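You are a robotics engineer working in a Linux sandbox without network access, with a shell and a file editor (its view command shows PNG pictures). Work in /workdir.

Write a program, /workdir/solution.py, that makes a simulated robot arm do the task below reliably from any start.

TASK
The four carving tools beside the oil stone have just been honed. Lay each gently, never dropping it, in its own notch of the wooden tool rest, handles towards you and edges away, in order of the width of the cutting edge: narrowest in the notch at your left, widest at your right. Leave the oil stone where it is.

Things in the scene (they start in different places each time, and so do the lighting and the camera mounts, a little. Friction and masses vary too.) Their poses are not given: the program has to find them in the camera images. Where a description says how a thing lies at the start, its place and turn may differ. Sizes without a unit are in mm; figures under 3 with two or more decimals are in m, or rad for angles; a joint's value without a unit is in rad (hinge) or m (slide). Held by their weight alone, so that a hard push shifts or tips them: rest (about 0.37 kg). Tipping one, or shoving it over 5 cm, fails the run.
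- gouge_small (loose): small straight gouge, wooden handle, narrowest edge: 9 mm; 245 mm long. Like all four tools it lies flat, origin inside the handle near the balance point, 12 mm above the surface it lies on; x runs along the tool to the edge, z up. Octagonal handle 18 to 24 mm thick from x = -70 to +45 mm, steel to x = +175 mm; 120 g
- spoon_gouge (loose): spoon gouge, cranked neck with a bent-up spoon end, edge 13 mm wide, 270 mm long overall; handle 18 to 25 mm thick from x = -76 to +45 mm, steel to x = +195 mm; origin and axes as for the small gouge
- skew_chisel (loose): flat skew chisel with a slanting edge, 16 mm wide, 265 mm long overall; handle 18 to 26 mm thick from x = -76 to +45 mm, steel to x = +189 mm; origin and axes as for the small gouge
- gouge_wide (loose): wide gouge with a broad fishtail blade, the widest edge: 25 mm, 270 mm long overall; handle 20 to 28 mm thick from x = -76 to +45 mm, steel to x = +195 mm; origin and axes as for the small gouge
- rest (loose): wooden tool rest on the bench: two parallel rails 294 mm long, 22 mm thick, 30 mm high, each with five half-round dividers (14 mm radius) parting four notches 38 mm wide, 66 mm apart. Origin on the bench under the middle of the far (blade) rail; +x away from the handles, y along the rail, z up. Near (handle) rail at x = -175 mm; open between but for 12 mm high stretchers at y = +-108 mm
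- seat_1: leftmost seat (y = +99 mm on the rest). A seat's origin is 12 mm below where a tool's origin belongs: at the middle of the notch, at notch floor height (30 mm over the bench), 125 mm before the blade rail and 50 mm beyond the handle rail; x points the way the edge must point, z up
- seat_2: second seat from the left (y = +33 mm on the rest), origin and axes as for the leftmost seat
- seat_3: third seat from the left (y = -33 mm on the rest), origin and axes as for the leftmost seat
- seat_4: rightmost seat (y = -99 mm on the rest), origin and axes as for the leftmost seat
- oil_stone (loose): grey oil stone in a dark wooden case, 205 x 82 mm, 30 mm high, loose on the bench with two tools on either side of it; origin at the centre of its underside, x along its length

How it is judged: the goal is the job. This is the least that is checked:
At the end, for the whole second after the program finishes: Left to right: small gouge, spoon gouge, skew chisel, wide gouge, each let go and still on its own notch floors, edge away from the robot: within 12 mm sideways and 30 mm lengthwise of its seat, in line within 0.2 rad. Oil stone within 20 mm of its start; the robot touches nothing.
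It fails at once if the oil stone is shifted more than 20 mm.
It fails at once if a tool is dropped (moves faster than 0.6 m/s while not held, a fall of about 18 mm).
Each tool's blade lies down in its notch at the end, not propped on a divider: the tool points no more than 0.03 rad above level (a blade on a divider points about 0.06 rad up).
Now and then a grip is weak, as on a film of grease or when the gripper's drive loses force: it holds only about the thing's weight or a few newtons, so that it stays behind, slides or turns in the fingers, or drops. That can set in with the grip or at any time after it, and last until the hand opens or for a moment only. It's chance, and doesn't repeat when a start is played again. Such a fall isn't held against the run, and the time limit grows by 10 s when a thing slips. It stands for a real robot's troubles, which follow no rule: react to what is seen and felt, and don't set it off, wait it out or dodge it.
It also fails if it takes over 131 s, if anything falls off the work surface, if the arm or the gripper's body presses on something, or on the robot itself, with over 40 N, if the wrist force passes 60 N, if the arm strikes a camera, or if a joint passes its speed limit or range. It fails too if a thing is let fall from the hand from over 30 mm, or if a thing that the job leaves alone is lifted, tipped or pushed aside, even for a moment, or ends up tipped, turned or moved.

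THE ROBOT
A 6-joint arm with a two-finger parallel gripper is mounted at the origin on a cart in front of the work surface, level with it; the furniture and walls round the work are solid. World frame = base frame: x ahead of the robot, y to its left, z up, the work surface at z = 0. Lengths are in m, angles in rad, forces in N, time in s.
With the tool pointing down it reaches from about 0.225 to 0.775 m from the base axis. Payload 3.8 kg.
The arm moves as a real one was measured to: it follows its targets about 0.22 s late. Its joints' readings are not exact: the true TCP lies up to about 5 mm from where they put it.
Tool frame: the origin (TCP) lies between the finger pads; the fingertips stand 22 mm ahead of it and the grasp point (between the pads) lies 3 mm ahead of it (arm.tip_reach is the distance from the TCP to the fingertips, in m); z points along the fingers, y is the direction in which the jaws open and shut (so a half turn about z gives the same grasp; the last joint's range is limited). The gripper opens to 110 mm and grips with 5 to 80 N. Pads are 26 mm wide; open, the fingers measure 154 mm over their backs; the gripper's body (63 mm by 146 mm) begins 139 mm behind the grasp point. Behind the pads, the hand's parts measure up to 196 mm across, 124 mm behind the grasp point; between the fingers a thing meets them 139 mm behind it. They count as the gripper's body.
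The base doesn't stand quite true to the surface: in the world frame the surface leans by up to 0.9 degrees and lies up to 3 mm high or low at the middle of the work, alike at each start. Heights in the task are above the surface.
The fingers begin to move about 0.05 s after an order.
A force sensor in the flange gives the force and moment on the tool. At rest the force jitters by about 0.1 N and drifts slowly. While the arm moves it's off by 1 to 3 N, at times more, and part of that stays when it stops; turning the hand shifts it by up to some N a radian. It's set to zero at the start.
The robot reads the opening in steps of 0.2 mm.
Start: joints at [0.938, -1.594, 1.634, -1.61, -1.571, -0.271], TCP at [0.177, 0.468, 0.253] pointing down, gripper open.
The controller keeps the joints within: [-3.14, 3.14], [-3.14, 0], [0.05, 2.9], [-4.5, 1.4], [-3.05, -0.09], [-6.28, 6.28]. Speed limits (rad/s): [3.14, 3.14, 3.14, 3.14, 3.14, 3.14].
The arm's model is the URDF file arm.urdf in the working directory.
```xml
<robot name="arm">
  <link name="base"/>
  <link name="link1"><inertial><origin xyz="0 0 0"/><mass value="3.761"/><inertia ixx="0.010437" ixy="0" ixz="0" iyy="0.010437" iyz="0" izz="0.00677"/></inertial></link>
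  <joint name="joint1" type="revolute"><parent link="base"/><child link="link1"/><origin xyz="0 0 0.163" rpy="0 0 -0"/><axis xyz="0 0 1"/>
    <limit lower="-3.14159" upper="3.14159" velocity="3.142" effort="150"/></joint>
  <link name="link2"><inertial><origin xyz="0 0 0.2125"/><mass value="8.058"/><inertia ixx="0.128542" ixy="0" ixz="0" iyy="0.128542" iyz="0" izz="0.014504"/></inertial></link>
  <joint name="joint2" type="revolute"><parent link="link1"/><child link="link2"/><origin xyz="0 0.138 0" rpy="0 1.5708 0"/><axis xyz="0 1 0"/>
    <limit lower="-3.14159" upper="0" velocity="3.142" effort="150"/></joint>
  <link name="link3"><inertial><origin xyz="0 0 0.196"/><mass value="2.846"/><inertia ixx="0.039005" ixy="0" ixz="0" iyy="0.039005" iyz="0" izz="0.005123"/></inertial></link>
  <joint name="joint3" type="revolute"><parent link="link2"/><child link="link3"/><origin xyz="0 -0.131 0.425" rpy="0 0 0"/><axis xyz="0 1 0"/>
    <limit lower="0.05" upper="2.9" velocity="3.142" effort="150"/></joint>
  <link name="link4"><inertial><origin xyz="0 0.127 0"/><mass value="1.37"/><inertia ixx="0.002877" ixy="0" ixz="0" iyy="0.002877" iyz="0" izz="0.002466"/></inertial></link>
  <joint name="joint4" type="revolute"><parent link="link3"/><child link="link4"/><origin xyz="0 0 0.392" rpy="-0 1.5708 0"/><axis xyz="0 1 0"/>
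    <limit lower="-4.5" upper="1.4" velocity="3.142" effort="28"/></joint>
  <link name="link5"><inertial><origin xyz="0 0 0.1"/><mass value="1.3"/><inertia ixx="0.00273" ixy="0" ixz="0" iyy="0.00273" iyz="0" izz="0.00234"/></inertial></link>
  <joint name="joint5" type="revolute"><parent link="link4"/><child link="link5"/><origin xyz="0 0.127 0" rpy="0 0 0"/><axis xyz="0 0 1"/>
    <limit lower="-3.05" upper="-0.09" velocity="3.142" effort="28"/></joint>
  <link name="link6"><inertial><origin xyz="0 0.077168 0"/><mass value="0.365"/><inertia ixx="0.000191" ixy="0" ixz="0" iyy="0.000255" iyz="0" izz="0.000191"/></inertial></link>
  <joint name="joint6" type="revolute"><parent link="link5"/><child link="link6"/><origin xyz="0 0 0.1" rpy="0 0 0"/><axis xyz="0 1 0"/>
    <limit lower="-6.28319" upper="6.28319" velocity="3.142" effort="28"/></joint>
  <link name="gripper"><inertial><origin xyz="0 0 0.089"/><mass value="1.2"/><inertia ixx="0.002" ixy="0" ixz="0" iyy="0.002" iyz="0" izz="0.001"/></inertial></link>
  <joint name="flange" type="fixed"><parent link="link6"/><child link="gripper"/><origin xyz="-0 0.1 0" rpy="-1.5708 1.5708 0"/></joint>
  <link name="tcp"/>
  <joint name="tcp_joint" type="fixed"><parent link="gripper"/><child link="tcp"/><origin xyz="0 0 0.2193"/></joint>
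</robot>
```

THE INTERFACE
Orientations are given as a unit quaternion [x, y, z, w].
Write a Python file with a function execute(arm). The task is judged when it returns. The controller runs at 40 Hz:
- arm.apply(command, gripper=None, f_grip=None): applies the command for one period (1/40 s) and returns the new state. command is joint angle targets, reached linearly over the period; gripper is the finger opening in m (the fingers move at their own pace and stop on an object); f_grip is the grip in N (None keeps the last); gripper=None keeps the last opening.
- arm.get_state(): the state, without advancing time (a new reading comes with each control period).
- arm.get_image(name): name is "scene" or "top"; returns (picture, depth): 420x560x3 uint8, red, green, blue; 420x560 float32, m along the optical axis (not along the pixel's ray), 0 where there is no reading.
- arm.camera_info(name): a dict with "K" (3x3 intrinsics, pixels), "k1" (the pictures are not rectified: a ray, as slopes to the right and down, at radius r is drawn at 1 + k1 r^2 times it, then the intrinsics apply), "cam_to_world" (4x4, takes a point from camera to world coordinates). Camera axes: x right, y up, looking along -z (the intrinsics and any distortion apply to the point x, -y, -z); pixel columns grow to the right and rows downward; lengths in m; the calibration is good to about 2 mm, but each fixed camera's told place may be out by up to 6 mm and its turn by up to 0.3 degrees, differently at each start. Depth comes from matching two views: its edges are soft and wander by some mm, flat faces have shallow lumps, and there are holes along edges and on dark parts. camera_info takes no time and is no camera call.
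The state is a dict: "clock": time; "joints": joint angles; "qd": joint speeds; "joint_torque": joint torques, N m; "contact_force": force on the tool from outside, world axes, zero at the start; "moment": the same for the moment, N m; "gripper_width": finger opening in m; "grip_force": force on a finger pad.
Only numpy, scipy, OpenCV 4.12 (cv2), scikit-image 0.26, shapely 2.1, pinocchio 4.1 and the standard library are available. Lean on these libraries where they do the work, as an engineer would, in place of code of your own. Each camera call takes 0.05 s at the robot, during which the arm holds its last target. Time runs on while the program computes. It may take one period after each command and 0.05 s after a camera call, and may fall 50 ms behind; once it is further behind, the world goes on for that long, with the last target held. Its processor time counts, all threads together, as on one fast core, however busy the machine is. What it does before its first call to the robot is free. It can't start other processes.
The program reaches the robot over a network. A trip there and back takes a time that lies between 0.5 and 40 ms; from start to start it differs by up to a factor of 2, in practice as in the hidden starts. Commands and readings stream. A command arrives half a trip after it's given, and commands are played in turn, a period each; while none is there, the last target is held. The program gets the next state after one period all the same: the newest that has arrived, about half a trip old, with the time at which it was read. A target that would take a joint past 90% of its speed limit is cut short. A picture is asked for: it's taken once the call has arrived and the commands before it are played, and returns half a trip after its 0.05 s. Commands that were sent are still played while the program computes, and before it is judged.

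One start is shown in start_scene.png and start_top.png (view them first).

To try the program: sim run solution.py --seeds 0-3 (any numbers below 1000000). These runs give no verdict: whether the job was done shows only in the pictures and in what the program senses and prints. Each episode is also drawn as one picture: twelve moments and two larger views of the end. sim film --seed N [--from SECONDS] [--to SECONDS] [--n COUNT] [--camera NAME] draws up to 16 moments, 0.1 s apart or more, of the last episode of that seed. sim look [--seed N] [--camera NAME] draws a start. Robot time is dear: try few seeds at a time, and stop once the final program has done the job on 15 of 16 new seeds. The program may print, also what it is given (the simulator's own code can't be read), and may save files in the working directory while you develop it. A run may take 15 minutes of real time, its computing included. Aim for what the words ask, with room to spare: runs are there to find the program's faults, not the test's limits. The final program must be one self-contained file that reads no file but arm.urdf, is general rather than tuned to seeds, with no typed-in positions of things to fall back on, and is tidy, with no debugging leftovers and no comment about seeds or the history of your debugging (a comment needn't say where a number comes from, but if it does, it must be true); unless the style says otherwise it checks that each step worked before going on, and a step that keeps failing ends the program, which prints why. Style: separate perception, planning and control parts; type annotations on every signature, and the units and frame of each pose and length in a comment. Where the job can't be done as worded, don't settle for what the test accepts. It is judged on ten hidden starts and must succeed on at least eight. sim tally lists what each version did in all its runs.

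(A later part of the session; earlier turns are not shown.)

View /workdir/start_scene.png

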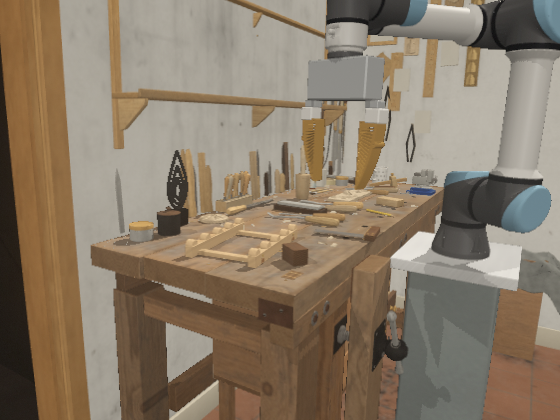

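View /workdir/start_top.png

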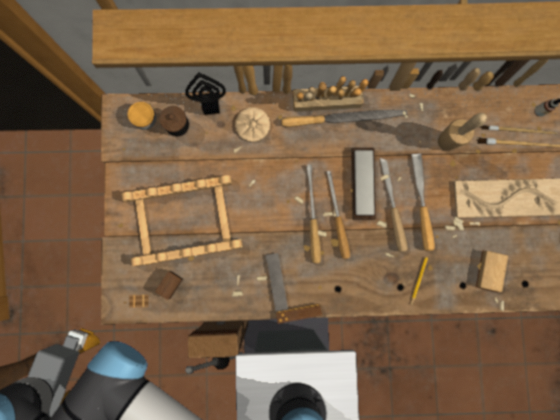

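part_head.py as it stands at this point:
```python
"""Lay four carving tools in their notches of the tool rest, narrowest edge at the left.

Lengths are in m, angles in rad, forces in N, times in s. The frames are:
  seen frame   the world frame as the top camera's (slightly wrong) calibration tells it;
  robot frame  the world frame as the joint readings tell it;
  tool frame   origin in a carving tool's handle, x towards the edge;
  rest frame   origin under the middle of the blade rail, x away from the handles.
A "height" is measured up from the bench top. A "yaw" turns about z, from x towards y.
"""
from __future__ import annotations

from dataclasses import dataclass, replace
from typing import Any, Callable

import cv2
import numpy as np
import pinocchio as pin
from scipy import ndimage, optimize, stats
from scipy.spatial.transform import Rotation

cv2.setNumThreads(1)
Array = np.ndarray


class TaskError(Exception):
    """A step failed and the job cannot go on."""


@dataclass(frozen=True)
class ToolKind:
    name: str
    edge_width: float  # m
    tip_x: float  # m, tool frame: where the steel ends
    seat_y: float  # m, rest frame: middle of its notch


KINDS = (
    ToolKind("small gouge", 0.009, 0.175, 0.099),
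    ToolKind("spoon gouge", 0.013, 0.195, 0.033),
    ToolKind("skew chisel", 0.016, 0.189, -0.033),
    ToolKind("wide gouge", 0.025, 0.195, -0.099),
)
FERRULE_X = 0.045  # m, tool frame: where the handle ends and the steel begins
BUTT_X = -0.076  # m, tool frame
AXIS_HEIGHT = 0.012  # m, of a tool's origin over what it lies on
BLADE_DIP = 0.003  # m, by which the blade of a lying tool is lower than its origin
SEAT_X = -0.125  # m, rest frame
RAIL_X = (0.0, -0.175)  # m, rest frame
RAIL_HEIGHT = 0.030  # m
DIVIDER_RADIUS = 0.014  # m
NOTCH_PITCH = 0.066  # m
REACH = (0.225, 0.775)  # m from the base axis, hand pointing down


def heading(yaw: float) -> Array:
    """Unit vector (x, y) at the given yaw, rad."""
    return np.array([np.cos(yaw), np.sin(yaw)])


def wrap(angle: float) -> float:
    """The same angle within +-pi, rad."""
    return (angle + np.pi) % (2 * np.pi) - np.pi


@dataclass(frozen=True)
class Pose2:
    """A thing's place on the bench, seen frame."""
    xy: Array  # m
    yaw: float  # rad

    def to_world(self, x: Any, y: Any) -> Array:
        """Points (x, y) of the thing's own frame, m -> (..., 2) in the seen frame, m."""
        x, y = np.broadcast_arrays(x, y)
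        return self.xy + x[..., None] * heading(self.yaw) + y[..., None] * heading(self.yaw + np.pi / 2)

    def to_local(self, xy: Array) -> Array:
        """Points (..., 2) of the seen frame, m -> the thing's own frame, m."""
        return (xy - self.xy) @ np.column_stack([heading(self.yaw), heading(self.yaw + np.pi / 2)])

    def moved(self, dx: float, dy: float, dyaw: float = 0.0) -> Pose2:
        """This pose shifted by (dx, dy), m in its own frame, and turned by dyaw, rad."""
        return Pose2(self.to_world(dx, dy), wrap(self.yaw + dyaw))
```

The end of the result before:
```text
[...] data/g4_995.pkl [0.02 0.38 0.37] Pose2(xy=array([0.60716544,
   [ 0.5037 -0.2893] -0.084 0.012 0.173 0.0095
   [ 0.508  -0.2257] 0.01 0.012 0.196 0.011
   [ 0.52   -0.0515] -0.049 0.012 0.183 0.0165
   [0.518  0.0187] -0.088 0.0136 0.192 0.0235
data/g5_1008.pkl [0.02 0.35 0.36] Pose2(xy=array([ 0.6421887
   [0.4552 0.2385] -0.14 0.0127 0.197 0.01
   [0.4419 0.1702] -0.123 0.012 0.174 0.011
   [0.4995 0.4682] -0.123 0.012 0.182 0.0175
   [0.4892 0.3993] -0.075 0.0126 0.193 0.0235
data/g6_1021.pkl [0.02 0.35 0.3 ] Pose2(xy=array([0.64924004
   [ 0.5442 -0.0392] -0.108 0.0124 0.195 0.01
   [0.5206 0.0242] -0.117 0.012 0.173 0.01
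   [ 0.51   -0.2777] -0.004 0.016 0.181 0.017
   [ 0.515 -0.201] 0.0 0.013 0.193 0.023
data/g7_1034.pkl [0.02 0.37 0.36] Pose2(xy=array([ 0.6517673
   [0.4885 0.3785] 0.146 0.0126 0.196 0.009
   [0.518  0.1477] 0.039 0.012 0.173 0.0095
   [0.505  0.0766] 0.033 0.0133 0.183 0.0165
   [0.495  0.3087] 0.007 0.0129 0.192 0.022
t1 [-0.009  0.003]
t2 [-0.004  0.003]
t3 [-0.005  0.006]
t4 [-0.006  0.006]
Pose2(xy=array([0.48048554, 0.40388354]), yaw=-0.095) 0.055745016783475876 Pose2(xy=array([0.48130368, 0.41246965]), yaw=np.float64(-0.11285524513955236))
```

```bash
cd /workdir; cat > part_plan.py <<'E'
# -------------------------------------------------------------------- planning

@dataclass(frozen=True)
class Grasp:
    pose: Pose2  # of the TCP, x along the tool
    along: float  # m, tool frame: where the handle is gripped
    opening: float  # m, on the way down
    clutter: float  # m, height of the highest thing under the fingers


def identify(tools: list[SeenTool], expected: dict[ToolKind, SeenTool]) -> dict[ToolKind, SeenTool]:
    """Match tools to kinds by the width and length of the steel and by where each kind was last seen."""
    cost = np.zeros((len(KINDS), len(tools)))
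    for i, kind in enumerate(KINDS):
        for j, tool in enumerate(tools):
            misfit = np.hypot((tool.blade_width - kind.edge_width) / 0.003, (tool.tip_x - kind.tip_x) / 0.007)
            stayed = kind in expected and np.linalg.norm(tool.pose.xy - expected[kind].pose.xy) < 0.015
            cost[i, j] = min(misfit, 4.0) - 4.0 * stayed
    return {KINDS[i]: tools[j] for i, j in zip(*optimize.linear_sum_assignment(cost))}


def seat_pose(rest: Pose2, kind: ToolKind) -> Pose2:
    """Where the origin of this kind of tool belongs."""
    return rest.moved(SEAT_X, kind.seat_y)


def is_seated(tool: SeenTool, seat: Pose2, kind: ToolKind) -> bool:
    """Whether the tool lies in its notch on both rails, clear of the dividers."""
    along, across = seat.to_local(tool.pose.xy)
    across_at_blade_rail = seat.to_local(tool.pose.to_world(-SEAT_X, 0.0))[1]
    room = (NOTCH_PITCH - 2 * DIVIDER_RADIUS - kind.edge_width) / 2
    return bool(abs(along) < 0.018 and abs(across) < 0.008 and abs(across_at_blade_rail) < room
                and abs(wrap(tool.pose.yaw - seat.yaw)) < 0.12 and tool.height > RAIL_HEIGHT)


def next_kind(tools: dict[ToolKind, SeenTool], rest: Pose2) -> ToolKind | None:
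    """The tool to move next: one that lies on top of something, else the nearest to the rest."""
    waiting = [kind for kind in KINDS if not is_seated(tools[kind], seat_pose(rest, kind), kind)]
    return min(waiting, default=None, key=lambda kind: (
        tools[kind].height < 2 * AXIS_HEIGHT, np.linalg.norm(tools[kind].pose.xy - rest.xy)))


def plan_grasp(view: View, tool: SeenTool) -> Grasp:
    """A grip on the handle, as near the balance point as leaves the fingers room."""
    heights = cv2.GaussianBlur(view.height, (0, 0), 0.8)
    options = []
    for along, aside, opening in itertools.product(
            (0.0, -0.01, 0.01, -0.02, 0.02, -0.035), (0.0, -0.004, 0.004), (0.052, 0.044)):
        pose = tool.pose.moved(along, aside)
        finger = opening / 2 + np.arange(0.0, 0.0141, 0.002)
        footprint = pose.to_world(np.arange(-0.018, 0.0181, 0.003)[:, None], np.r_[-finger, finger][None, :])
        clutter = float(view.sample(heights, footprint, tool.height).max())
        blocked = max(0.0, clutter - (tool.height - 0.005))
        cost = blocked + 0.1 * abs(along) + 0.3 * abs(aside) - 0.2 * opening
        options.append((cost, Grasp(pose, along, opening, clutter)))
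    return min(options, key=lambda option: option[0])[1]


E
sed -i 's/^from dataclasses/import itertools\nfrom dataclasses/' part_head.py
cat > part_ctrl.py <<'E'
# --------------------------------------------------------------------- control

PERIOD = 0.025  # s
SETTLE = 0.35  # s, for the arm to catch up with its targets
JOINT_LIMITS = np.array([[-3.14, 3.14], [-3.14, 0], [0.05, 2.9], [-4.5, 1.4], [-3.05, -0.09], [-6.28, 6.28]])  # rad
JOINT_SPEED = 1.8  # rad/s, the most that is planned
FREE_SPEED = 0.5  # m/s, with an empty hand
CARRY_SPEED = 0.25  # m/s
CREEP_SPEED = 0.007  # m/s, where a touch is expected
TOUCH_FORCE = 4.0  # N


@dataclass(frozen=True)
class HandPose:
    """A TCP pose in the robot frame. The jaws close across the yaw direction."""
    position: Array  # m
    yaw: float  # rad
    tilt: float = 0.0  # rad by which the fingers point ahead of straight down

    def placement(self) -> pin.SE3:
        """The same pose as a transform from the TCP frame to the robot frame."""
        return pin.SE3(Rotation.from_euler("ZYX", [self.yaw + np.pi, self.tilt, np.pi]).as_matrix(), self.position)

    def raised(self, rise: float) -> HandPose:
        """This pose, higher by rise (m)."""
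        return replace(self, position=self.position + [0, 0, rise])

    def towards(self, other: HandPose, share: float) -> HandPose:
        """The pose that share (0 to 1) of the way to another."""
        return HandPose(self.position + share * (other.position - self.position),
                        self.yaw + share * (other.yaw - self.yaw), self.tilt + share * (other.tilt - self.tilt))


class Robot:
    """Straight-line, guarded and gripper moves."""

    def __init__(self, arm: Any) -> None:
        self.arm = arm
        self.model = pin.buildModelFromUrdf("arm.urdf")
        self.data = self.model.createData()
        self.frame = self.model.getFrameId("tcp")
        self.state = arm.get_state()
        self.joints = np.array(self.state["joints"])  # rad, the last target
        start = self.forward(self.joints)
        self.target = HandPose(start.translation, np.arctan2(-start.rotation[1, 0], -start.rotation[0, 0]))

    @property
    def width(self) -> float:
        """Finger opening, m."""
        return self.state["gripper_width"]

    def forward(self, joints: Array) -> pin.SE3:
        """TCP pose, robot frame, at joint angles (rad)."""
        pin.framesForwardKinematics(self.model, self.data, joints)
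        return self.data.oMf[self.frame].copy()

    def tcp(self) -> pin.SE3:
        """TCP pose, robot frame, by the joint readings."""
        return self.forward(np.array(self.state["joints"]))

    def inverse(self, pose: HandPose, joints: Array) -> Array:
        """Joint angles (rad) for a pose, near the given ones."""
        goal = pose.placement()
        for _ in range(30):
            error = pin.log6(self.forward(joints).actInv(goal)).vector
            if np.linalg.norm(error) < 1e-6 and np.all((joints > JOINT_LIMITS[:, 0]) & (joints < JOINT_LIMITS[:, 1])):
                return joints
            joints = joints + np.linalg.solve(pin.computeFrameJacobian(self.model, self.data, joints, self.frame), error)
        raise TaskError(f"{pose.position.round(3)} is out of reach")

    def step(self, pose: HandPose) -> None:
        """Aim at a pose for one period."""
        self.joints = self.inverse(pose, self.joints)
        self.target = pose
        self.state = self.arm.apply(self.joints)

    def hold(self, duration: float = SETTLE) -> None:
        """Keep the last target for a duration, s."""
        for _ in range(round(duration / PERIOD)):
            self.state = self.arm.apply(self.joints)

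    def move(self, goal: HandPose, speed: float, alarm: Callable[[], bool] | None = None) -> bool:
        """Go smoothly along a straight line at up to speed (m/s). False if the alarm stopped it short."""
        start = self.target
        path = [self.joints]
        for share in np.linspace(0, 1, 13)[1:]:
            path.append(self.inverse(start.towards(goal, share), path[-1]))
        distance = np.linalg.norm(goal.position - start.position)
        turn = 12 * np.abs(np.diff(path, axis=0)).max()
        # A minimum-jerk move peaks at 1.875 times its mean speed.
        duration = max(1.875 * distance / speed, 1.875 * turn / JOINT_SPEED, np.sqrt(1.5 * distance / speed), 0.25)
        for u in np.linspace(0, 1, int(duration / PERIOD) + 2)[1:]:
            self.step(start.towards(goal, u ** 3 * (10 - 15 * u + 6 * u ** 2)))
            if alarm and alarm():
                self.hold()
                return False
        return True

    def creep_down(self, lowest: float, speed: float = CREEP_SPEED, back_off: float = 0.0) -> float | None:
        """Lower the TCP until it meets something or reaches z = lowest (m, robot frame).

        Returns the z (m) of the touch and stays back_off (m) above it; None if nothing was met.
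        """
        self.hold(0.2)
        unloaded = self.state["contact_force"][2]
        steps = max(0, int((self.target.position[2] - lowest) / (speed * PERIOD)))
        for i in range(steps + round(SETTLE / PERIOD)):
            self.step(self.target.raised(-speed * PERIOD * (i < steps)))
            if self.state["contact_force"][2] - unloaded > TOUCH_FORCE:
                touch = float(self.tcp().translation[2])
                self.step(self.target.raised(touch + back_off - self.target.position[2]))
                self.hold()
                return touch
        return None

    def set_fingers(self, opening: float, force: float | None = None) -> None:
        """Order an opening (m) and a grip (N) without waiting for them."""
        self.state = self.arm.apply(self.joints, opening, force)

    def await_fingers(self) -> None:
        """Wait until the fingers have stopped."""
        self.hold(0.15)
        for _ in range(20):
            before = self.width
            self.hold(0.1)
            if abs(self.width - before) < 0.0003:
                return

    def pictures(self, count: int) -> list[tuple[Array, Array]]:
        """Some top pictures, taken once the arm is still."""
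        self.hold()
        frames = [self.arm.get_image("top") for _ in range(count)]
        self.hold(PERIOD)
        return frames


# --------------------------------------------------------------------- the job

CARRY_HEIGHT = 0.095  # m, of a held tool's origin: clears the rest and the tools in it
TRAVEL_HEIGHT = 0.085  # m, of the empty fingertips
TIP_GAP = 0.002  # m, between the fingertips and the bench while gripping
GRIP_FORCE = 25.0  # N
LAYING_GRIP_FORCE = 8.0  # N: lets a tool turn in the fingers until it lies flat
HANDLE_WIDTHS = (0.016, 0.031)  # m, openings that mean a handle is gripped
TRIES_PER_TOOL = 4


class Mishap(Exception):
    """A step went wrong in a way that another try may mend."""


@dataclass(frozen=True)
class Hold:
    """How a tool sits in the hand."""
    along: float  # m, tool frame: where the handle is gripped
    drop: float  # m, of the tool's origin below the TCP
    width: float  # m, finger opening


class Job:
    """Look, move one tool, and look again, until all four are seen in their notches."""

    def __init__(self, arm: Any) -> None:
        self.robot = Robot(arm)
        self.tip_reach: float = arm.tip_reach  # m
        self.camera = Camera(arm.camera_info("top"))
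        self.view = View(self.camera, self.robot.pictures(5))
        self.lowest_heights = self.view.height  # m, per pixel, over all surveys
        self.rest = find_rest(self.view)
        self.tools = identify(find_tools(self.view), {})
        if len(self.tools) < len(KINDS):
            raise TaskError(f"only {len(self.tools)} of the four tools are to be seen")
        self.first_seen = dict(self.tools)
        self.shift = np.zeros(2)  # m, seen frame minus robot frame
        self.z_shift: float | None = None  # m, robot frame minus seen frame; known after a touch of the bench

    def run(self) -> None:
        self.calibrate()
        tries = dict.fromkeys(KINDS, 0)
        while (kind := next_kind(self.tools, self.rest)) is not None:
            if tries[kind] == TRIES_PER_TOOL:
                raise TaskError(f"the {kind.name} is not in its notch after {TRIES_PER_TOOL} tries")
            tries[kind] += 1
            try:
                self.transfer(kind)
            except Mishap as mishap:
                print(f"{kind.name}: {mishap}")
            self.withdraw()
            self.survey()
        for kind, tool in self.tools.items():
            along, across = 1000 * seat_pose(self.rest, kind).to_local(tool.pose.xy)
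            print(f"{kind.name}: in its notch, {along:+.0f} mm along, {across:+.1f} mm across, "
                  f"turned {wrap(tool.pose.yaw - self.rest.yaw):+.3f} rad")

    def hand_pose(self, pose: Pose2, height: float) -> HandPose:
        """The robot-frame pose that puts the TCP at a seen pose and a height (m)."""
        z = self.view.bench_z(pose.xy) + (self.z_shift or 0.0) + height
        return HandPose(np.r_[pose.xy - self.shift, z], pose.yaw)

    def hand_seen(self) -> tuple[Pose2, float]:
        """The seen pose and the height (m) of the TCP's present target."""
        target = self.robot.target
        pose = Pose2(target.position[:2] + self.shift, target.yaw)
        return pose, target.position[2] - self.hand_pose(pose, 0.0).position[2]

    def glance(self) -> View:
        """A quick look from the top camera."""
        return View(self.camera, self.robot.pictures(2), self.view.bench)

    def calibrate(self) -> None:
        """Show the camera the fingers, over the tools' handles, to learn the shift between the frames."""
        middle = np.mean([tool.pose.xy for tool in self.tools.values()], axis=0)
        self.robot.set_fingers(0.052, GRIP_FORCE)
        self.robot.move(replace(self.hand_pose(Pose2(middle, 0.0), 0.11), tilt=0.65), FREE_SPEED)
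        self.shift = find_hand(self.glance(), self.robot.tcp(), self.robot.width)

    def withdraw(self) -> None:
        """Raise the empty hand and draw it back out of the camera's way."""
        pose, height = self.hand_seen()
        clear = TRAVEL_HEIGHT + self.tip_reach
        if height < clear:
            self.robot.move(self.hand_pose(pose, clear), CARRY_SPEED)
        aside = np.clip(pose.xy[1], -0.2, 0.12)
        self.robot.move(self.hand_pose(Pose2(np.array([REACH[0] + 0.05, aside]), 0.0), clear + 0.02), FREE_SPEED)

    def survey(self) -> None:
        """Find the rest and all four tools anew."""
        for _ in range(3):
            self.view = View(self.camera, self.robot.pictures(4), self.view.bench)
            found = identify(find_tools(self.view), self.tools)
            missing = [kind for kind in KINDS if kind not in found]
            if len(missing) == 1:
                stray = find_stray_handle(self.view, self.lowest_heights, list(found.values()), self.tools[missing[0]])
                if stray:
                    found[missing.pop()] = stray
            if not missing:
                break
        else:
            raise TaskError(f"the {missing[0].name} is nowhere to be seen")
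        self.tools = {kind: found[kind] for kind in KINDS}
        self.lowest_heights = np.minimum(self.lowest_heights, self.view.height)
        # The fit to the empty rest is the better one, so it is kept unless the rest has moved.
        rest = refine_rest(self.view, self.rest)
        if np.linalg.norm(rest.xy - self.rest.xy) > 0.004 or abs(rest.yaw - self.rest.yaw) > 0.02:
            self.rest = refine_rest(self.view, rest)

    def transfer(self, kind: ToolKind) -> None:
        """Take one tool to its notch. After a mishap it is laid back on the bench, if it is still held."""
        hold = self.grip(self.tools[kind])
        try:
            self.carry(kind, hold)
            hold = self.align(kind, hold)
            self.lay_down(hold, RAIL_HEIGHT)
        except Mishap:
            self.put_back(kind, hold)
            raise
        finally:
            self.tools[kind] = replace(self.tools[kind], pose=self.held_pose(hold)[0])
        self.release()

    def grip(self, tool: SeenTool) -> Hold:
        """Lower the fingers round a tool's handle and close them."""
        robot = self.robot
        grasp = plan_grasp(self.view, tool)
        robot.set_fingers(grasp.opening, GRIP_FORCE)
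        robot.move(self.hand_pose(grasp.pose, TRAVEL_HEIGHT + self.tip_reach), FREE_SPEED)
        doubt = 0.014 if self.z_shift is None else 0.005  # m, about the bench's z
        on_bench = tool.height < AXIS_HEIGHT + 0.007
        floor = 0.0 if on_bench else tool.height - AXIS_HEIGHT
        robot.move(self.hand_pose(grasp.pose, max(floor, grasp.clutter) + doubt + self.tip_reach), CARRY_SPEED / 2)
        expected = self.hand_pose(grasp.pose, floor + self.tip_reach).position[2]
        touch = robot.creep_down(expected - doubt * on_bench, back_off=TIP_GAP)
        if touch is not None and touch > expected + doubt + 0.003:
            raise Mishap("the fingers landed on something")
        if touch is not None and on_bench and (self.z_shift is None or abs(touch - expected) < 0.003):
            self.z_shift = (self.z_shift or 0.0) + touch - expected
        robot.set_fingers(0.0, GRIP_FORCE)
        robot.await_fingers()
        if not HANDLE_WIDTHS[0] < robot.width < HANDLE_WIDTHS[1]:
            self.release()
            raise Mishap("the fingers missed the handle")
        return Hold(grasp.along, self.hand_seen()[1] - floor - AXIS_HEIGHT, robot.width)

    def held_pose(self, hold: Hold) -> tuple[Pose2, float]:
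        """The seen pose and the height (m) that the held tool's origin should have."""
        pose, height = self.hand_seen()
        return pose.moved(-hold.along, 0.0), height - hold.drop

    def move_held(self, hold: Hold, pose: Pose2, height: float, speed: float = CARRY_SPEED) -> None:
        """Take the held tool's origin to a seen pose and a height (m), feeling for a slip or a knock."""
        robot = self.robot
        twist = robot.state["moment"][2]

        def upset() -> bool:
            return abs(robot.width - hold.width) > 0.002 or abs(robot.state["moment"][2] - twist) > 0.3

        if not robot.move(self.hand_pose(pose.moved(hold.along, 0.0), height + hold.drop), speed, upset):
            raise Mishap("it slipped" if abs(robot.width - hold.width) > 0.002 else "it knocked against something")

    def check_level(self, kind: ToolKind, hold: Hold) -> View:
        """Look that the tool is still held and has not turned in the fingers."""
        view = self.glance()
        pose, height = self.held_pose(hold)
        if abs(self.robot.width - hold.width) > 0.002:
            raise Mishap("it slipped")
        print('blade', kind.name, height, held_blade_height(view, pose, height))
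        if not 0.5 * height < held_blade_height(view, pose, height) < height + 0.025:
            raise Mishap("it turned in the fingers")
        return view

    def carry(self, kind: ToolKind, hold: Hold) -> None:
        """Lift the gripped tool and take it over its notch."""
        seat = seat_pose(self.rest, kind)
        pose, _ = self.held_pose(hold)
        self.move_held(hold, pose, CARRY_HEIGHT, CARRY_SPEED / 2)
        if abs(pose.yaw) > 0.6:  # the arm would hide the blade
            self.move_held(hold, Pose2(pose.xy, seat.yaw), CARRY_HEIGHT)
        self.check_level(kind, hold)
        self.move_held(hold, seat, CARRY_HEIGHT)

    def align(self, kind: ToolKind, hold: Hold) -> Hold:
        """Move the tool until its blade is seen in line with its notch."""
        seat = seat_pose(self.rest, kind)
        for _ in range(4):
            view = self.check_level(kind, hold)
            pose, height = self.held_pose(hold)
            seen = held_tool_pose(view, pose, height, self.first_seen[kind].tip_x)
            if seen is None:
                raise Mishap("its blade is not to be seen over the notch")
            along, across = seen.to_local(seat.xy)
            turn = wrap(seat.yaw - seen.yaw)
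            print('align', along, across, turn)
            if abs(along) < 0.005 and abs(across) < 0.0015 and abs(turn) < 0.015:
                return hold
            self.move_held(hold, pose.moved(along, across, turn), RAIL_HEIGHT + AXIS_HEIGHT + 0.03)
        raise Mishap("it would not line up with the notch")

    def lay_down(self, hold: Hold, floor: float) -> None:
        """Lower the level tool until it bears on a floor at that height (m)."""
        pose, _ = self.held_pose(hold)
        self.move_held(hold, pose, floor + AXIS_HEIGHT + 0.007, CARRY_SPEED / 3)
        self.robot.set_fingers(0.0, LAYING_GRIP_FORCE)
        expected = self.robot.target.position[2] - 0.007
        touch = self.robot.creep_down(expected - 0.008, back_off=0.0003)
        print('lay', None if touch is None else touch - expected)

    def put_back(self, kind: ToolKind, hold: Hold) -> None:
        """Lay a badly held tool where it first lay, on the open bench, and let go."""
        robot = self.robot
        place = self.first_seen[kind].pose.moved(hold.along, 0.0)

        def empty() -> bool:
            return robot.width < 0.002

        robot.hold()
        if not empty() and np.linalg.norm(self.hand_seen()[0].xy - place.xy) > 0.02:
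            clear = CARRY_HEIGHT + hold.drop + 0.03
            if robot.move(self.hand_pose(self.hand_seen()[0], clear), CARRY_SPEED / 2, empty):
                robot.move(self.hand_pose(place, clear), CARRY_SPEED, empty)
        if not empty():
            robot.set_fingers(0.0, LAYING_GRIP_FORCE)
            bench = self.hand_pose(place, self.tip_reach + TIP_GAP).position[2]
            robot.creep_down(bench + 0.005, 4 * CREEP_SPEED)
            robot.creep_down(bench, back_off=0.0003)
        self.release()

    def release(self) -> None:
        """Open the fingers just clear of the handle."""
        self.robot.set_fingers(0.046)
        self.robot.await_fingers()
        if self.robot.width < 0.04:
            raise TaskError("the fingers will not open")


def execute(arm: Any) -> None:
    try:
        Job(arm).run()
    except TaskError as error:
        print(f"Stopped: {error}")
E
cat > dbg_tail.py <<'E'

import pickle as _p, os as _o, traceback as _t, sys as _s
_exec=execute
class _Proxy:
    def __init__(s,a): s.a=a;s.tip_reach=a.tip_reach;s.log=[];s.img=[];s.g=None;s.f=None
    def get_state(s): return s.a.get_state()
    def camera_info(s,n): return s.a.camera_info(n)
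    def apply(s,q,g=None,f=None):
        st=s.a.apply(q,g,f); fr=_s._getframe(1);n=[]
        while fr and len(n)<5: n.append(fr.f_code.co_name);fr=fr.f_back
        s.log.append((np.array(q),g,f,st,n));return st
    def get_image(s,n):
        r=s.a.get_image(n);s.img.append((len(s.log),r));return r
def execute(arm):
    px=_Proxy(arm)
    try:_exec(px)
    except Exception:_t.print_exc()
    d=f"data/r{TAG}_{arm.camera_info('top')['cam_to_world'][1,3]*1e5:.0f}";_o.makedirs(d,exist_ok=True);print(d)
    _p.dump((px.log,arm.camera_info('top')),open(d+'/log.pkl','wb'))
    G={}
    for k,r in px.img:G.setdefault(k,[]).append(r)
    for k,r in G.items():_p.dump(r,open(f'{d}/i{k:05d}.pkl','wb'))
E
cat > build.sh <<'E'
cat part_head.py part_perc.py part_plan.py part_ctrl.py > solution.py
(cat solution.py; echo "TAG='$1'"; cat dbg_tail.py $2) > dbg.py
E
sh build.sh a; df -h . | tail -1; time sim run dbg.py --seeds 2-3
```

```text
/dev/vda        252G  2.4G   79G   3% /
seed 2: ran (85.65 s, 3.33 s of it while the program computed)
  peaks (forces smoothed over 0.04 s; joint_speed as a share of its limit): {'wrist_N': 8.8, 'joint_speed': 0.49}
  printed:
    skew chisel: it slipped
    blade skew chisel 0.095 0.08348888903856277
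    blade skew chisel 0.095 0.08440571278333664
    align 8.865823384074881e-05 -0.006028759901169262 0.014704822377851645
    blade skew chisel 0.072 0.06308840960264206
    align 0.001010418177788203 -0.0006389815710100353 0.0015980809408104868
    lay -0.0015006785580211762
    blade small gouge 0.095 0.06557932496070862
    blade small gouge 0.095 0.0656198039650917
    align -0.0018810776327946531 -0.006659652563497348 0.01785524513955261
    blade small gouge 0.072 0.051653847098350525
    align 1.1477761982310194e-05 -0.0006427546710077842 0.0
    lay -0.0018220283558659858
    blade wide gouge 0.095 0.08910369873046875
    blade wide gouge 0.095 0.09033022075891495
    align -0.001887953129886741 -0.007170999687248928 0.015623728620477007
    blade wide gouge 0.072 0.06711490452289581
    align -0.000982766750231044 -0.0008657863369953969 0.004110551301132137
    lay -0.0021680368479653836
    blade spoon gouge 0.095 0.06093873828649521
    blade spoon gouge 0.095 0.05859137699007988
    align -0.0026940725956079007 -0.008565967322979103 0.0356991126793238
    blade spoon gouge 0.072 0.04839672893285751
    align -7.55134864004882e-06 0.00022075065020124652 -0.0028162328738119413
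    lay -0.0023119333654629814
    small gouge: in its notch, -2 mm along, +0.0 mm across, turned +0.001 rad
    spoon gouge: in its notch, -1 mm along, -0.6 mm across, turned -0.002 rad
    skew chisel: in its notch, -1 mm along, +0.3 mm across, turned +0.002 rad
    wide gouge: in its notch, -0 mm along, -0.2 mm across, turned -0.000 rad
    data/ra_6125
seed 3: ran (79.29 s, 2.83 s of it while the program computed)
  peaks (forces smoothed over 0.04 s; joint_speed as a share of its limit): {'wrist_N': 9.6, 'joint_speed': 0.52}
  printed:
    blade wide gouge 0.095 0.08919444680213928
    blade wide gouge 0.095 0.09344284981489182
    align 0.0009633764545406344 0.0033693661822621532 0.010869137177270005
    blade wide gouge 0.072 0.07117641717195511
    align 0.000993541930862931 0.0006204373277744697 -0.00045284724630034745
    lay -0.0033883136332401934
    blade small gouge 0.095 0.0621049739420414
    blade small gouge 0.095 0.06775784492492676
    align 1.0381807499938117e-19 0.003749999999999965 0.0
    blade small gouge 0.072 0.05189407616853714
    align 1.2273261139941954e-05 0.0016099496231724367 -0.008787819005798614
    blade small gouge 0.072 0.04998786002397537
    align 3.2810405683493545e-05 -0.0002262238988365588 -0.00014051517403812497
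    lay -0.0027335493386095658
    blade spoon gouge 0.095 0.06280872225761414
    blade spoon gouge 0.095 0.06579716503620148
    align -0.0009040331567592952 0.00537414322148169 -0.01785524513955261
    blade spoon gouge 0.072 0.050769709050655365
    align 8.795946256389998e-06 0.0004377699391957845 -0.0021420888335978994
    lay -0.0037083203756638553
    blade skew chisel 0.09499999999999999 0.07800742238759995
    blade skew chisel 0.095 0.08841823041439056
    align 0.003999999999999949 0.005374999999999964 0.0
    blade skew chisel 0.072 0.06367603689432144
    align 8.323561602369177e-18 0.00037499999999996943 0.0
    lay -0.0026751929421390055
    small gouge: in its notch, +0 mm along, -0.7 mm across, turned +0.003 rad
    spoon gouge: in its notch, -0 mm along, -1.0 mm across, turned +0.003 rad
    skew chisel: in its notch, -0 mm along, -0.4 mm across, turned +0.008 rad
    wide gouge: in its notch, -1 mm along, -0.2 mm across, turned +0.004 rad
    data/ra_6078
seed 2 drawn, picture: /workdir/pics/film_11_2.png
seed 3 drawn, picture: /workdir/pics/film_11_3.png
2 run

real	2m31.759s
user	0m0.031s
sys	0m0.009s
```

```bash
cd /workdir; cat > pl.py <<'E'
import pickle,sys,numpy as np,cv2,pinocchio as pin
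m=pin.buildModelFromUrdf('arm.urdf');D=m.createData();F=m.getFrameId('tcp')
def fk(q):pin.framesForwardKinematics(m,D,np.array(q));return D.oMf[F].translation.copy()
log,_=pickle.load(open(sys.argv[1]+'/log.pkl','rb'));t0,t1=(float(sys.argv[2]),float(sys.argv[3])) if len(sys.argv)>2 else (0,999)
log=[l for l in log if t0<=l[3]['clock']<=t1];t=np.array([l[3]['clock'] for l in log]);g=lambda k:np.array([l[3][k] for l in log])
P=np.array([fk(l[3]['joints']) for l in log]);C=np.array([fk(l[0]) for l in log])
rows=[('z',np.c_[P[:,2],C[:,2]].clip(0,.14)),('xy',P[:,:2]),('width',g('gripper_width')[:,None].clip(.012,.032)),('gripf',g('grip_force')[:,None]),('F',g('contact_force')),('M',g('moment'))]
W=1900;H=200;im=np.full((H*len(rows)+20,W,3),255,'u1');X=60+(t-t[0])/(t[-1]-t[0])*(W-70)
st=5 if t[-1]-t[0]>30 else 1
for s in range(int(t[0])//st*st+st,int(t[-1])+1,st):
    x=int(np.interp(s,t,X));cv2.line(im,(x,0),(x,H*len(rows)),(220,220,220));cv2.putText(im,str(s),(x,H*len(rows)+15),0,.45,0)
for i,(n,a) in enumerate(rows):
    lo,hi=a.min(),a.max()+1e-9
    for v in np.linspace(lo,hi,5):
        y=int(i*H+H-12-(v-lo)/(hi-lo)*(H-24));cv2.line(im,(60,y),(W,y),(230,230,230));cv2.putText(im,f'{v:.3f}',(0,y+4),0,.42,0)
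    cv2.putText(im,n,(65,i*H+25),0,.6,0)
    for k in range(a.shape[1]):cv2.polylines(im,[np.c_[X,i*H+H-12-(a[:,k]-lo)/(hi-lo)*(H-24)].astype('i4')],False,[(0,0,255),(0,160,0),(255,0,0)][k])
cv2.imwrite('data/p.png',im)
E
python3 pl.py data/ra_6125; cp data/p.png data/p1.png; python3 pl.py data/ra_6125 6 32
```

View /workdir/data/p1.png

View /workdir/data/p.png

View /workdir/pics/film_11_2.png

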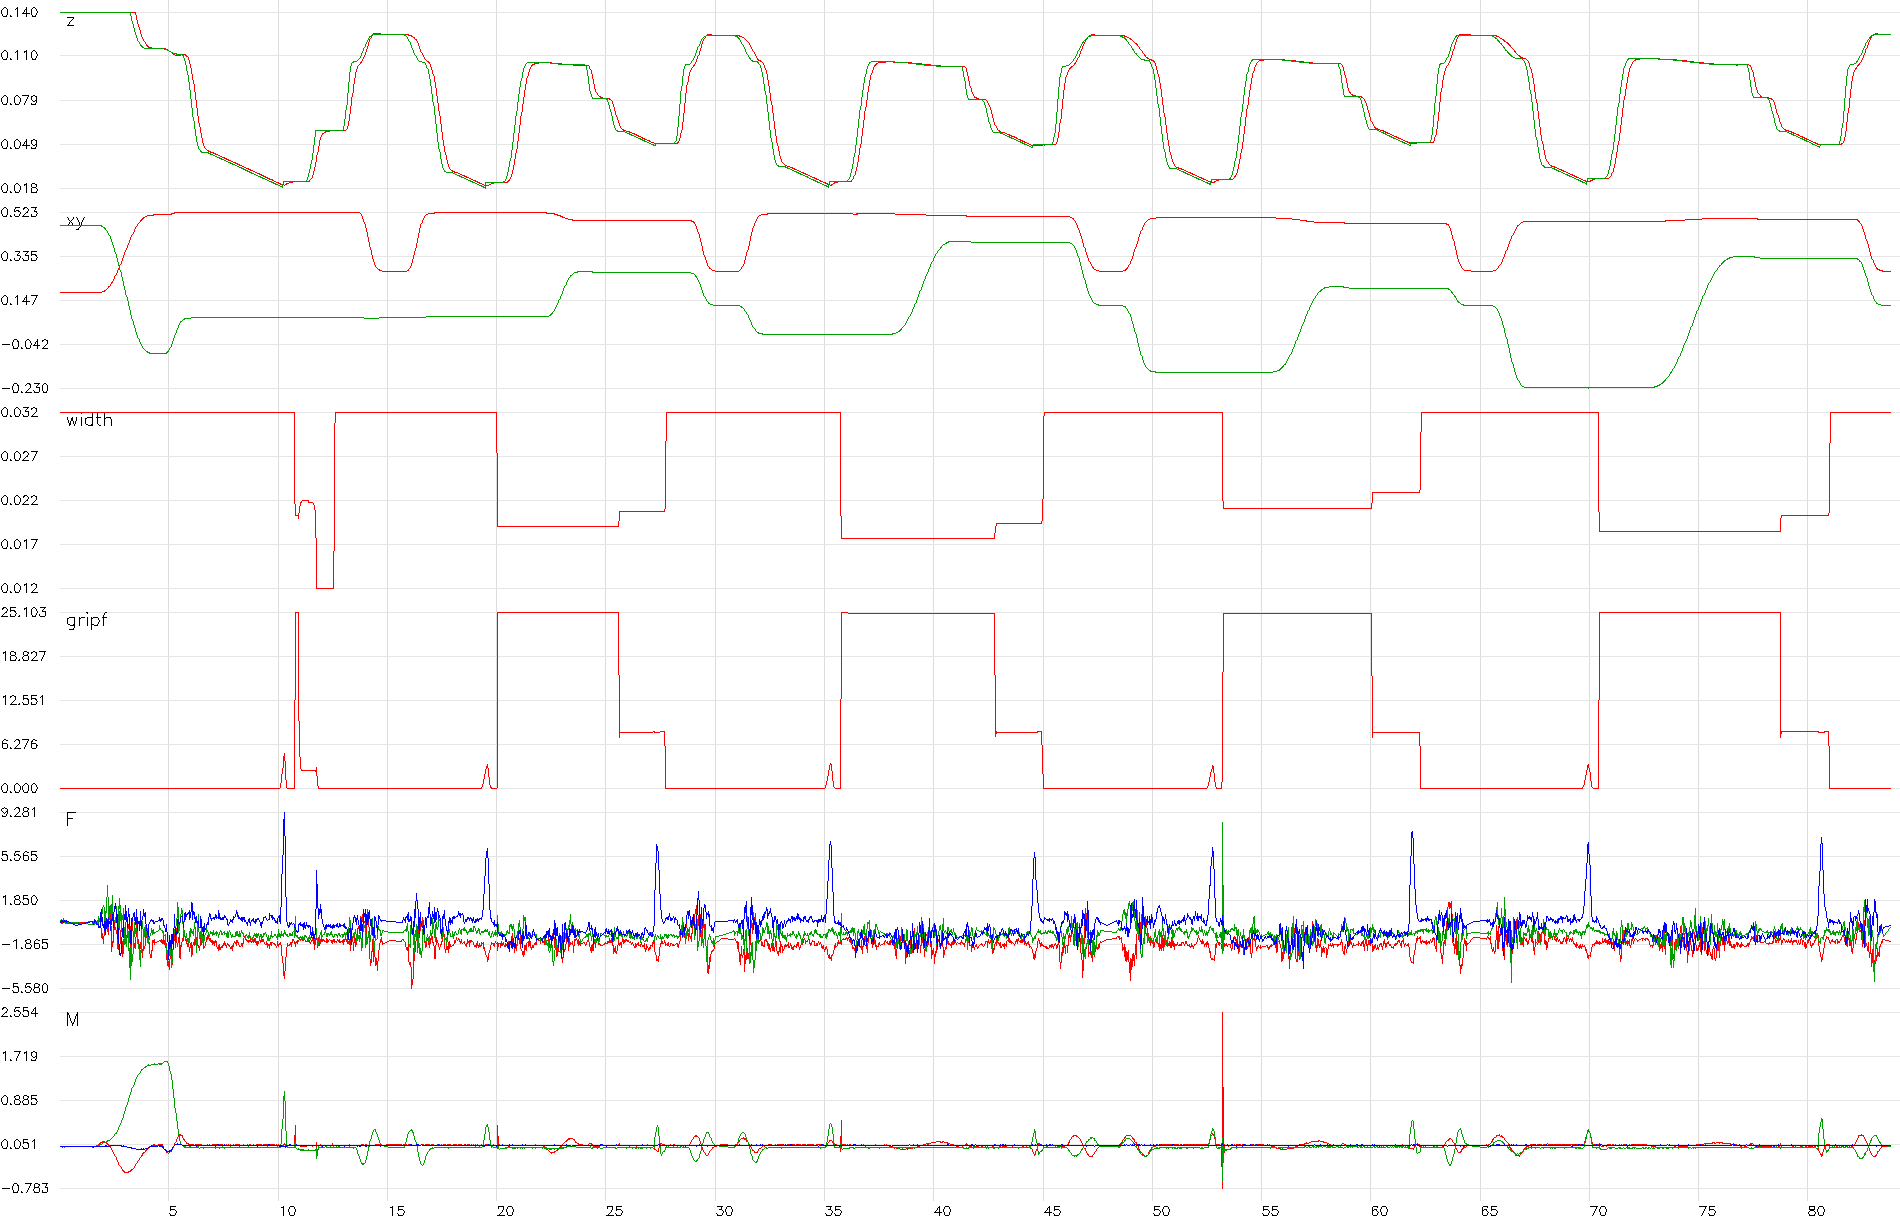

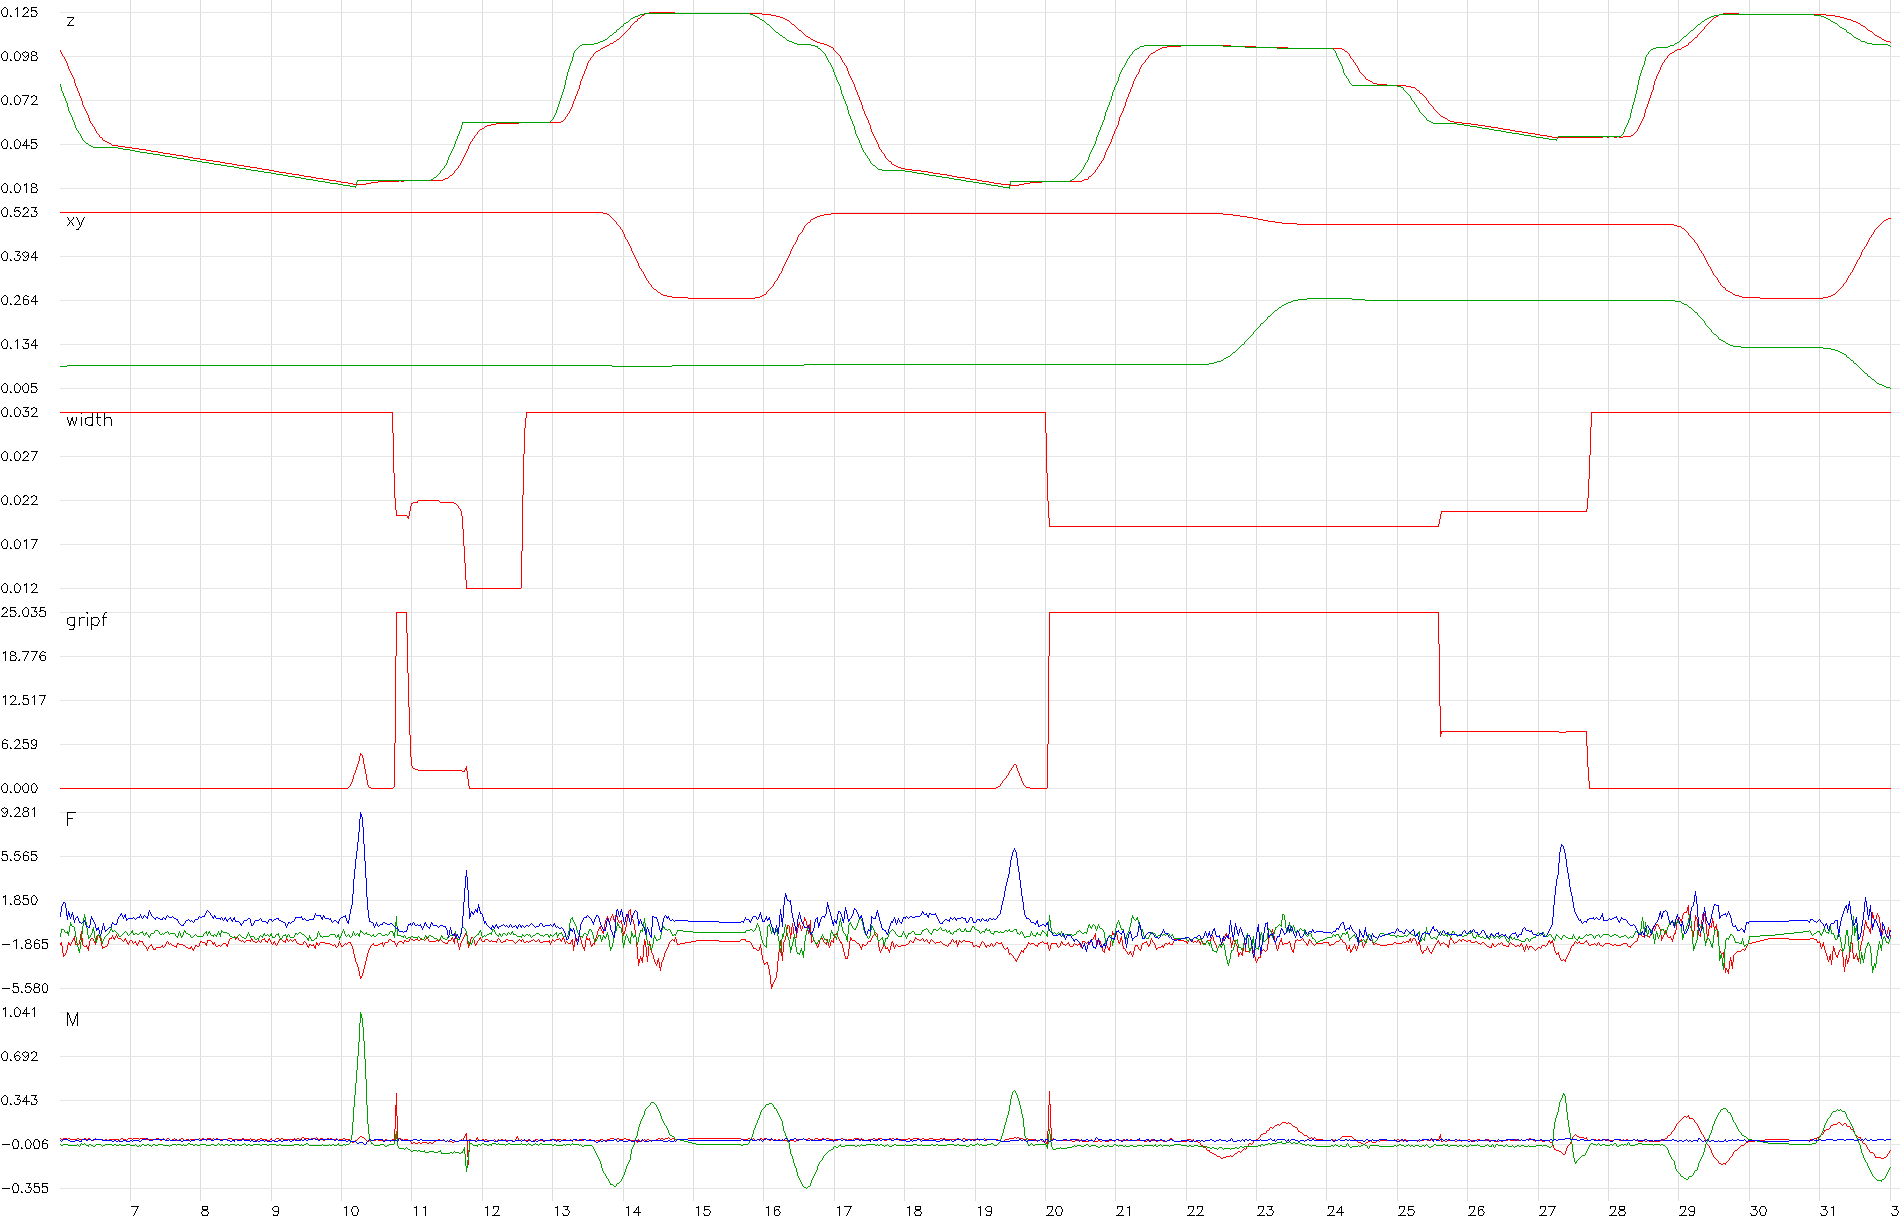

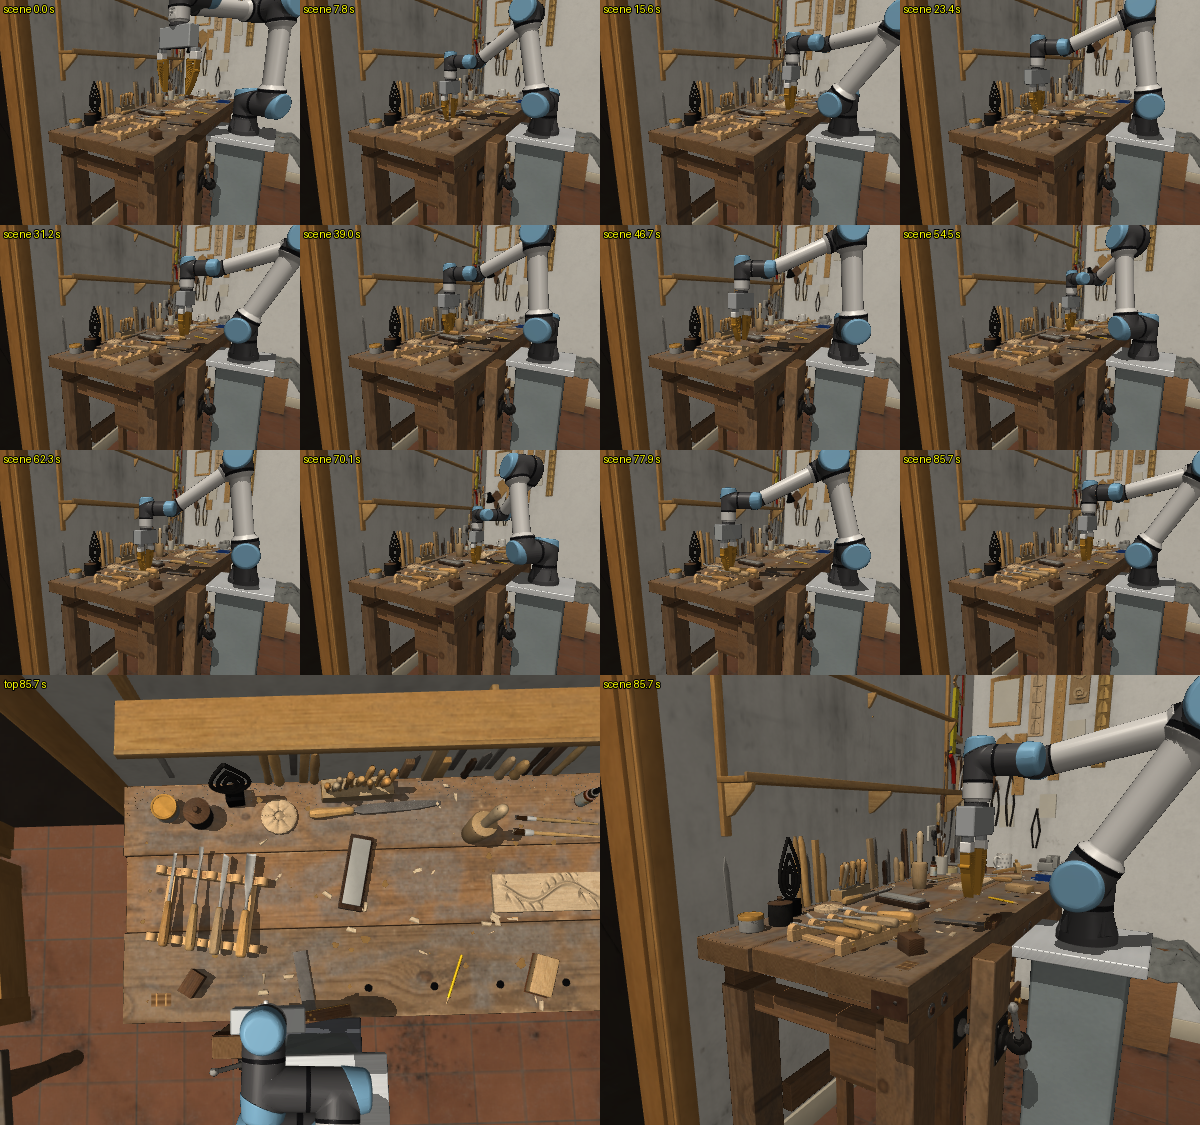

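```bash
cd /workdir; cat > t4.py <<'E'
import pickle,sys,glob,numpy as np
from solution import *
m=pin.buildModelFromUrdf('arm.urdf');D=m.createData();F=m.getFrameId('tcp')
def fk(q):pin.framesForwardKinematics(m,D,np.array(q));return D.oMf[F].copy()
for d in sys.argv[1:]:
    log,info=pickle.load(open(d+'/log.pkl','rb'));cam=Camera(info);fs=sorted(glob.glob(d+'/i*.pkl'))
    v0=View(cam,pickle.load(open(fs[0],'rb')));T0=identify(find_tools(v0),{})
    for f in fs:
        k=int(f[-9:-4]);l=log[k-1];T=fk(l[3]['joints'])
        if 'calibrate' in l[4]: print('shift',find_hand(View(cam,pickle.load(open(f,'rb')),v0.bench),T,l[3]['gripper_width']))
        if 'check_level' in l[4] and 'carry' in l[4]:
            kind=min(T0,key=lambda q:np.linalg.norm(T0[q].pose.xy-T.translation[:2]));t=T0[kind]
            s=held_tool_pose(View(cam,pickle.load(open(f,'rb')),v0.bench),t.pose,.095,t.tip_x)
            j=k
            while log[j][3]['gripper_width']<.045:j-=1
            av=lambda a,b,n:np.mean([x[3][n] for x in log[a:b]],0)
            j0=j
            while 'creep_down' not in log[j0][4]:j0-=1
            dM=av(k-5,k+1,'moment')-av(j0-45,j0-30,'moment');dF=av(k-5,k+1,'contact_force')-av(j0-45,j0-30,'contact_force')
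            print(kind.name,t.pose.xy.round(2),s and (t.pose.to_local(s.xy).round(4),round(s.yaw-t.pose.yaw,3)),dM.round(3),dF.round(2),l[3]['gripper_width'])
    Mz=np.array([l[3]['moment'][2] for l in log if 'move_held' in l[4]]);print(Mz.std(),np.ptp(Mz))
E
python3 t4.py data/ra_*
```

```text
shift [ 0.    -0.003]
wide gouge [0.48 0.17] (array([-0.001 , -0.0037]), np.float64(0.008)) [-0.005 -0.004  0.001] [ 0.19  0.18 -1.65] 0.021762
small gouge [0.48 0.24] (array([-0.    , -0.0027]), np.float64(0.0)) [-0.    -0.017 -0.001] [ 0.08  0.23 -1.89] 0.0186
spoon gouge [0.45 0.41] (array([0.001 , 0.0007]), np.float64(0.0)) [-0.002 -0.012  0.   ] [ 0.09  0.11 -1.84] 0.019344
skew chisel [0.46 0.48] (array([-0.002 , -0.0016]), np.float64(-0.011)) [-0.008 -0.016 -0.001] [-0.13 -0.18 -1.69] 0.018414
0.004469748304460568 0.029597854119094925
shift [ 0.006 -0.003]
skew chisel [0.53 0.07] (array([-0.005 ,  0.0071]), np.float64(-0.011)) [-0.006 -0.002 -0.003] [ 0.05 -0.48 -1.49] 0.018972
small gouge [ 0.52 -0.  ] (array([-0.    , -0.0005]), np.float64(0.018)) [-0.006 -0.003  0.   ] [-0.05  0.09 -1.32] 0.017669999999999998
wide gouge [ 0.5  -0.17] (array([0.    , 0.0054]), np.float64(-0.025)) [-0.006  0.005 -0.003] [-0.51 -0.33 -1.73] 0.021018
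spoon gouge [ 0.49 -0.23] (array([0.    , 0.0012]), np.float64(-0.011)) [-0.    -0.006  0.   ] [ 0.26 -0.02 -0.83] 0.018414
0.004874469787100225 0.03177670118233822
```

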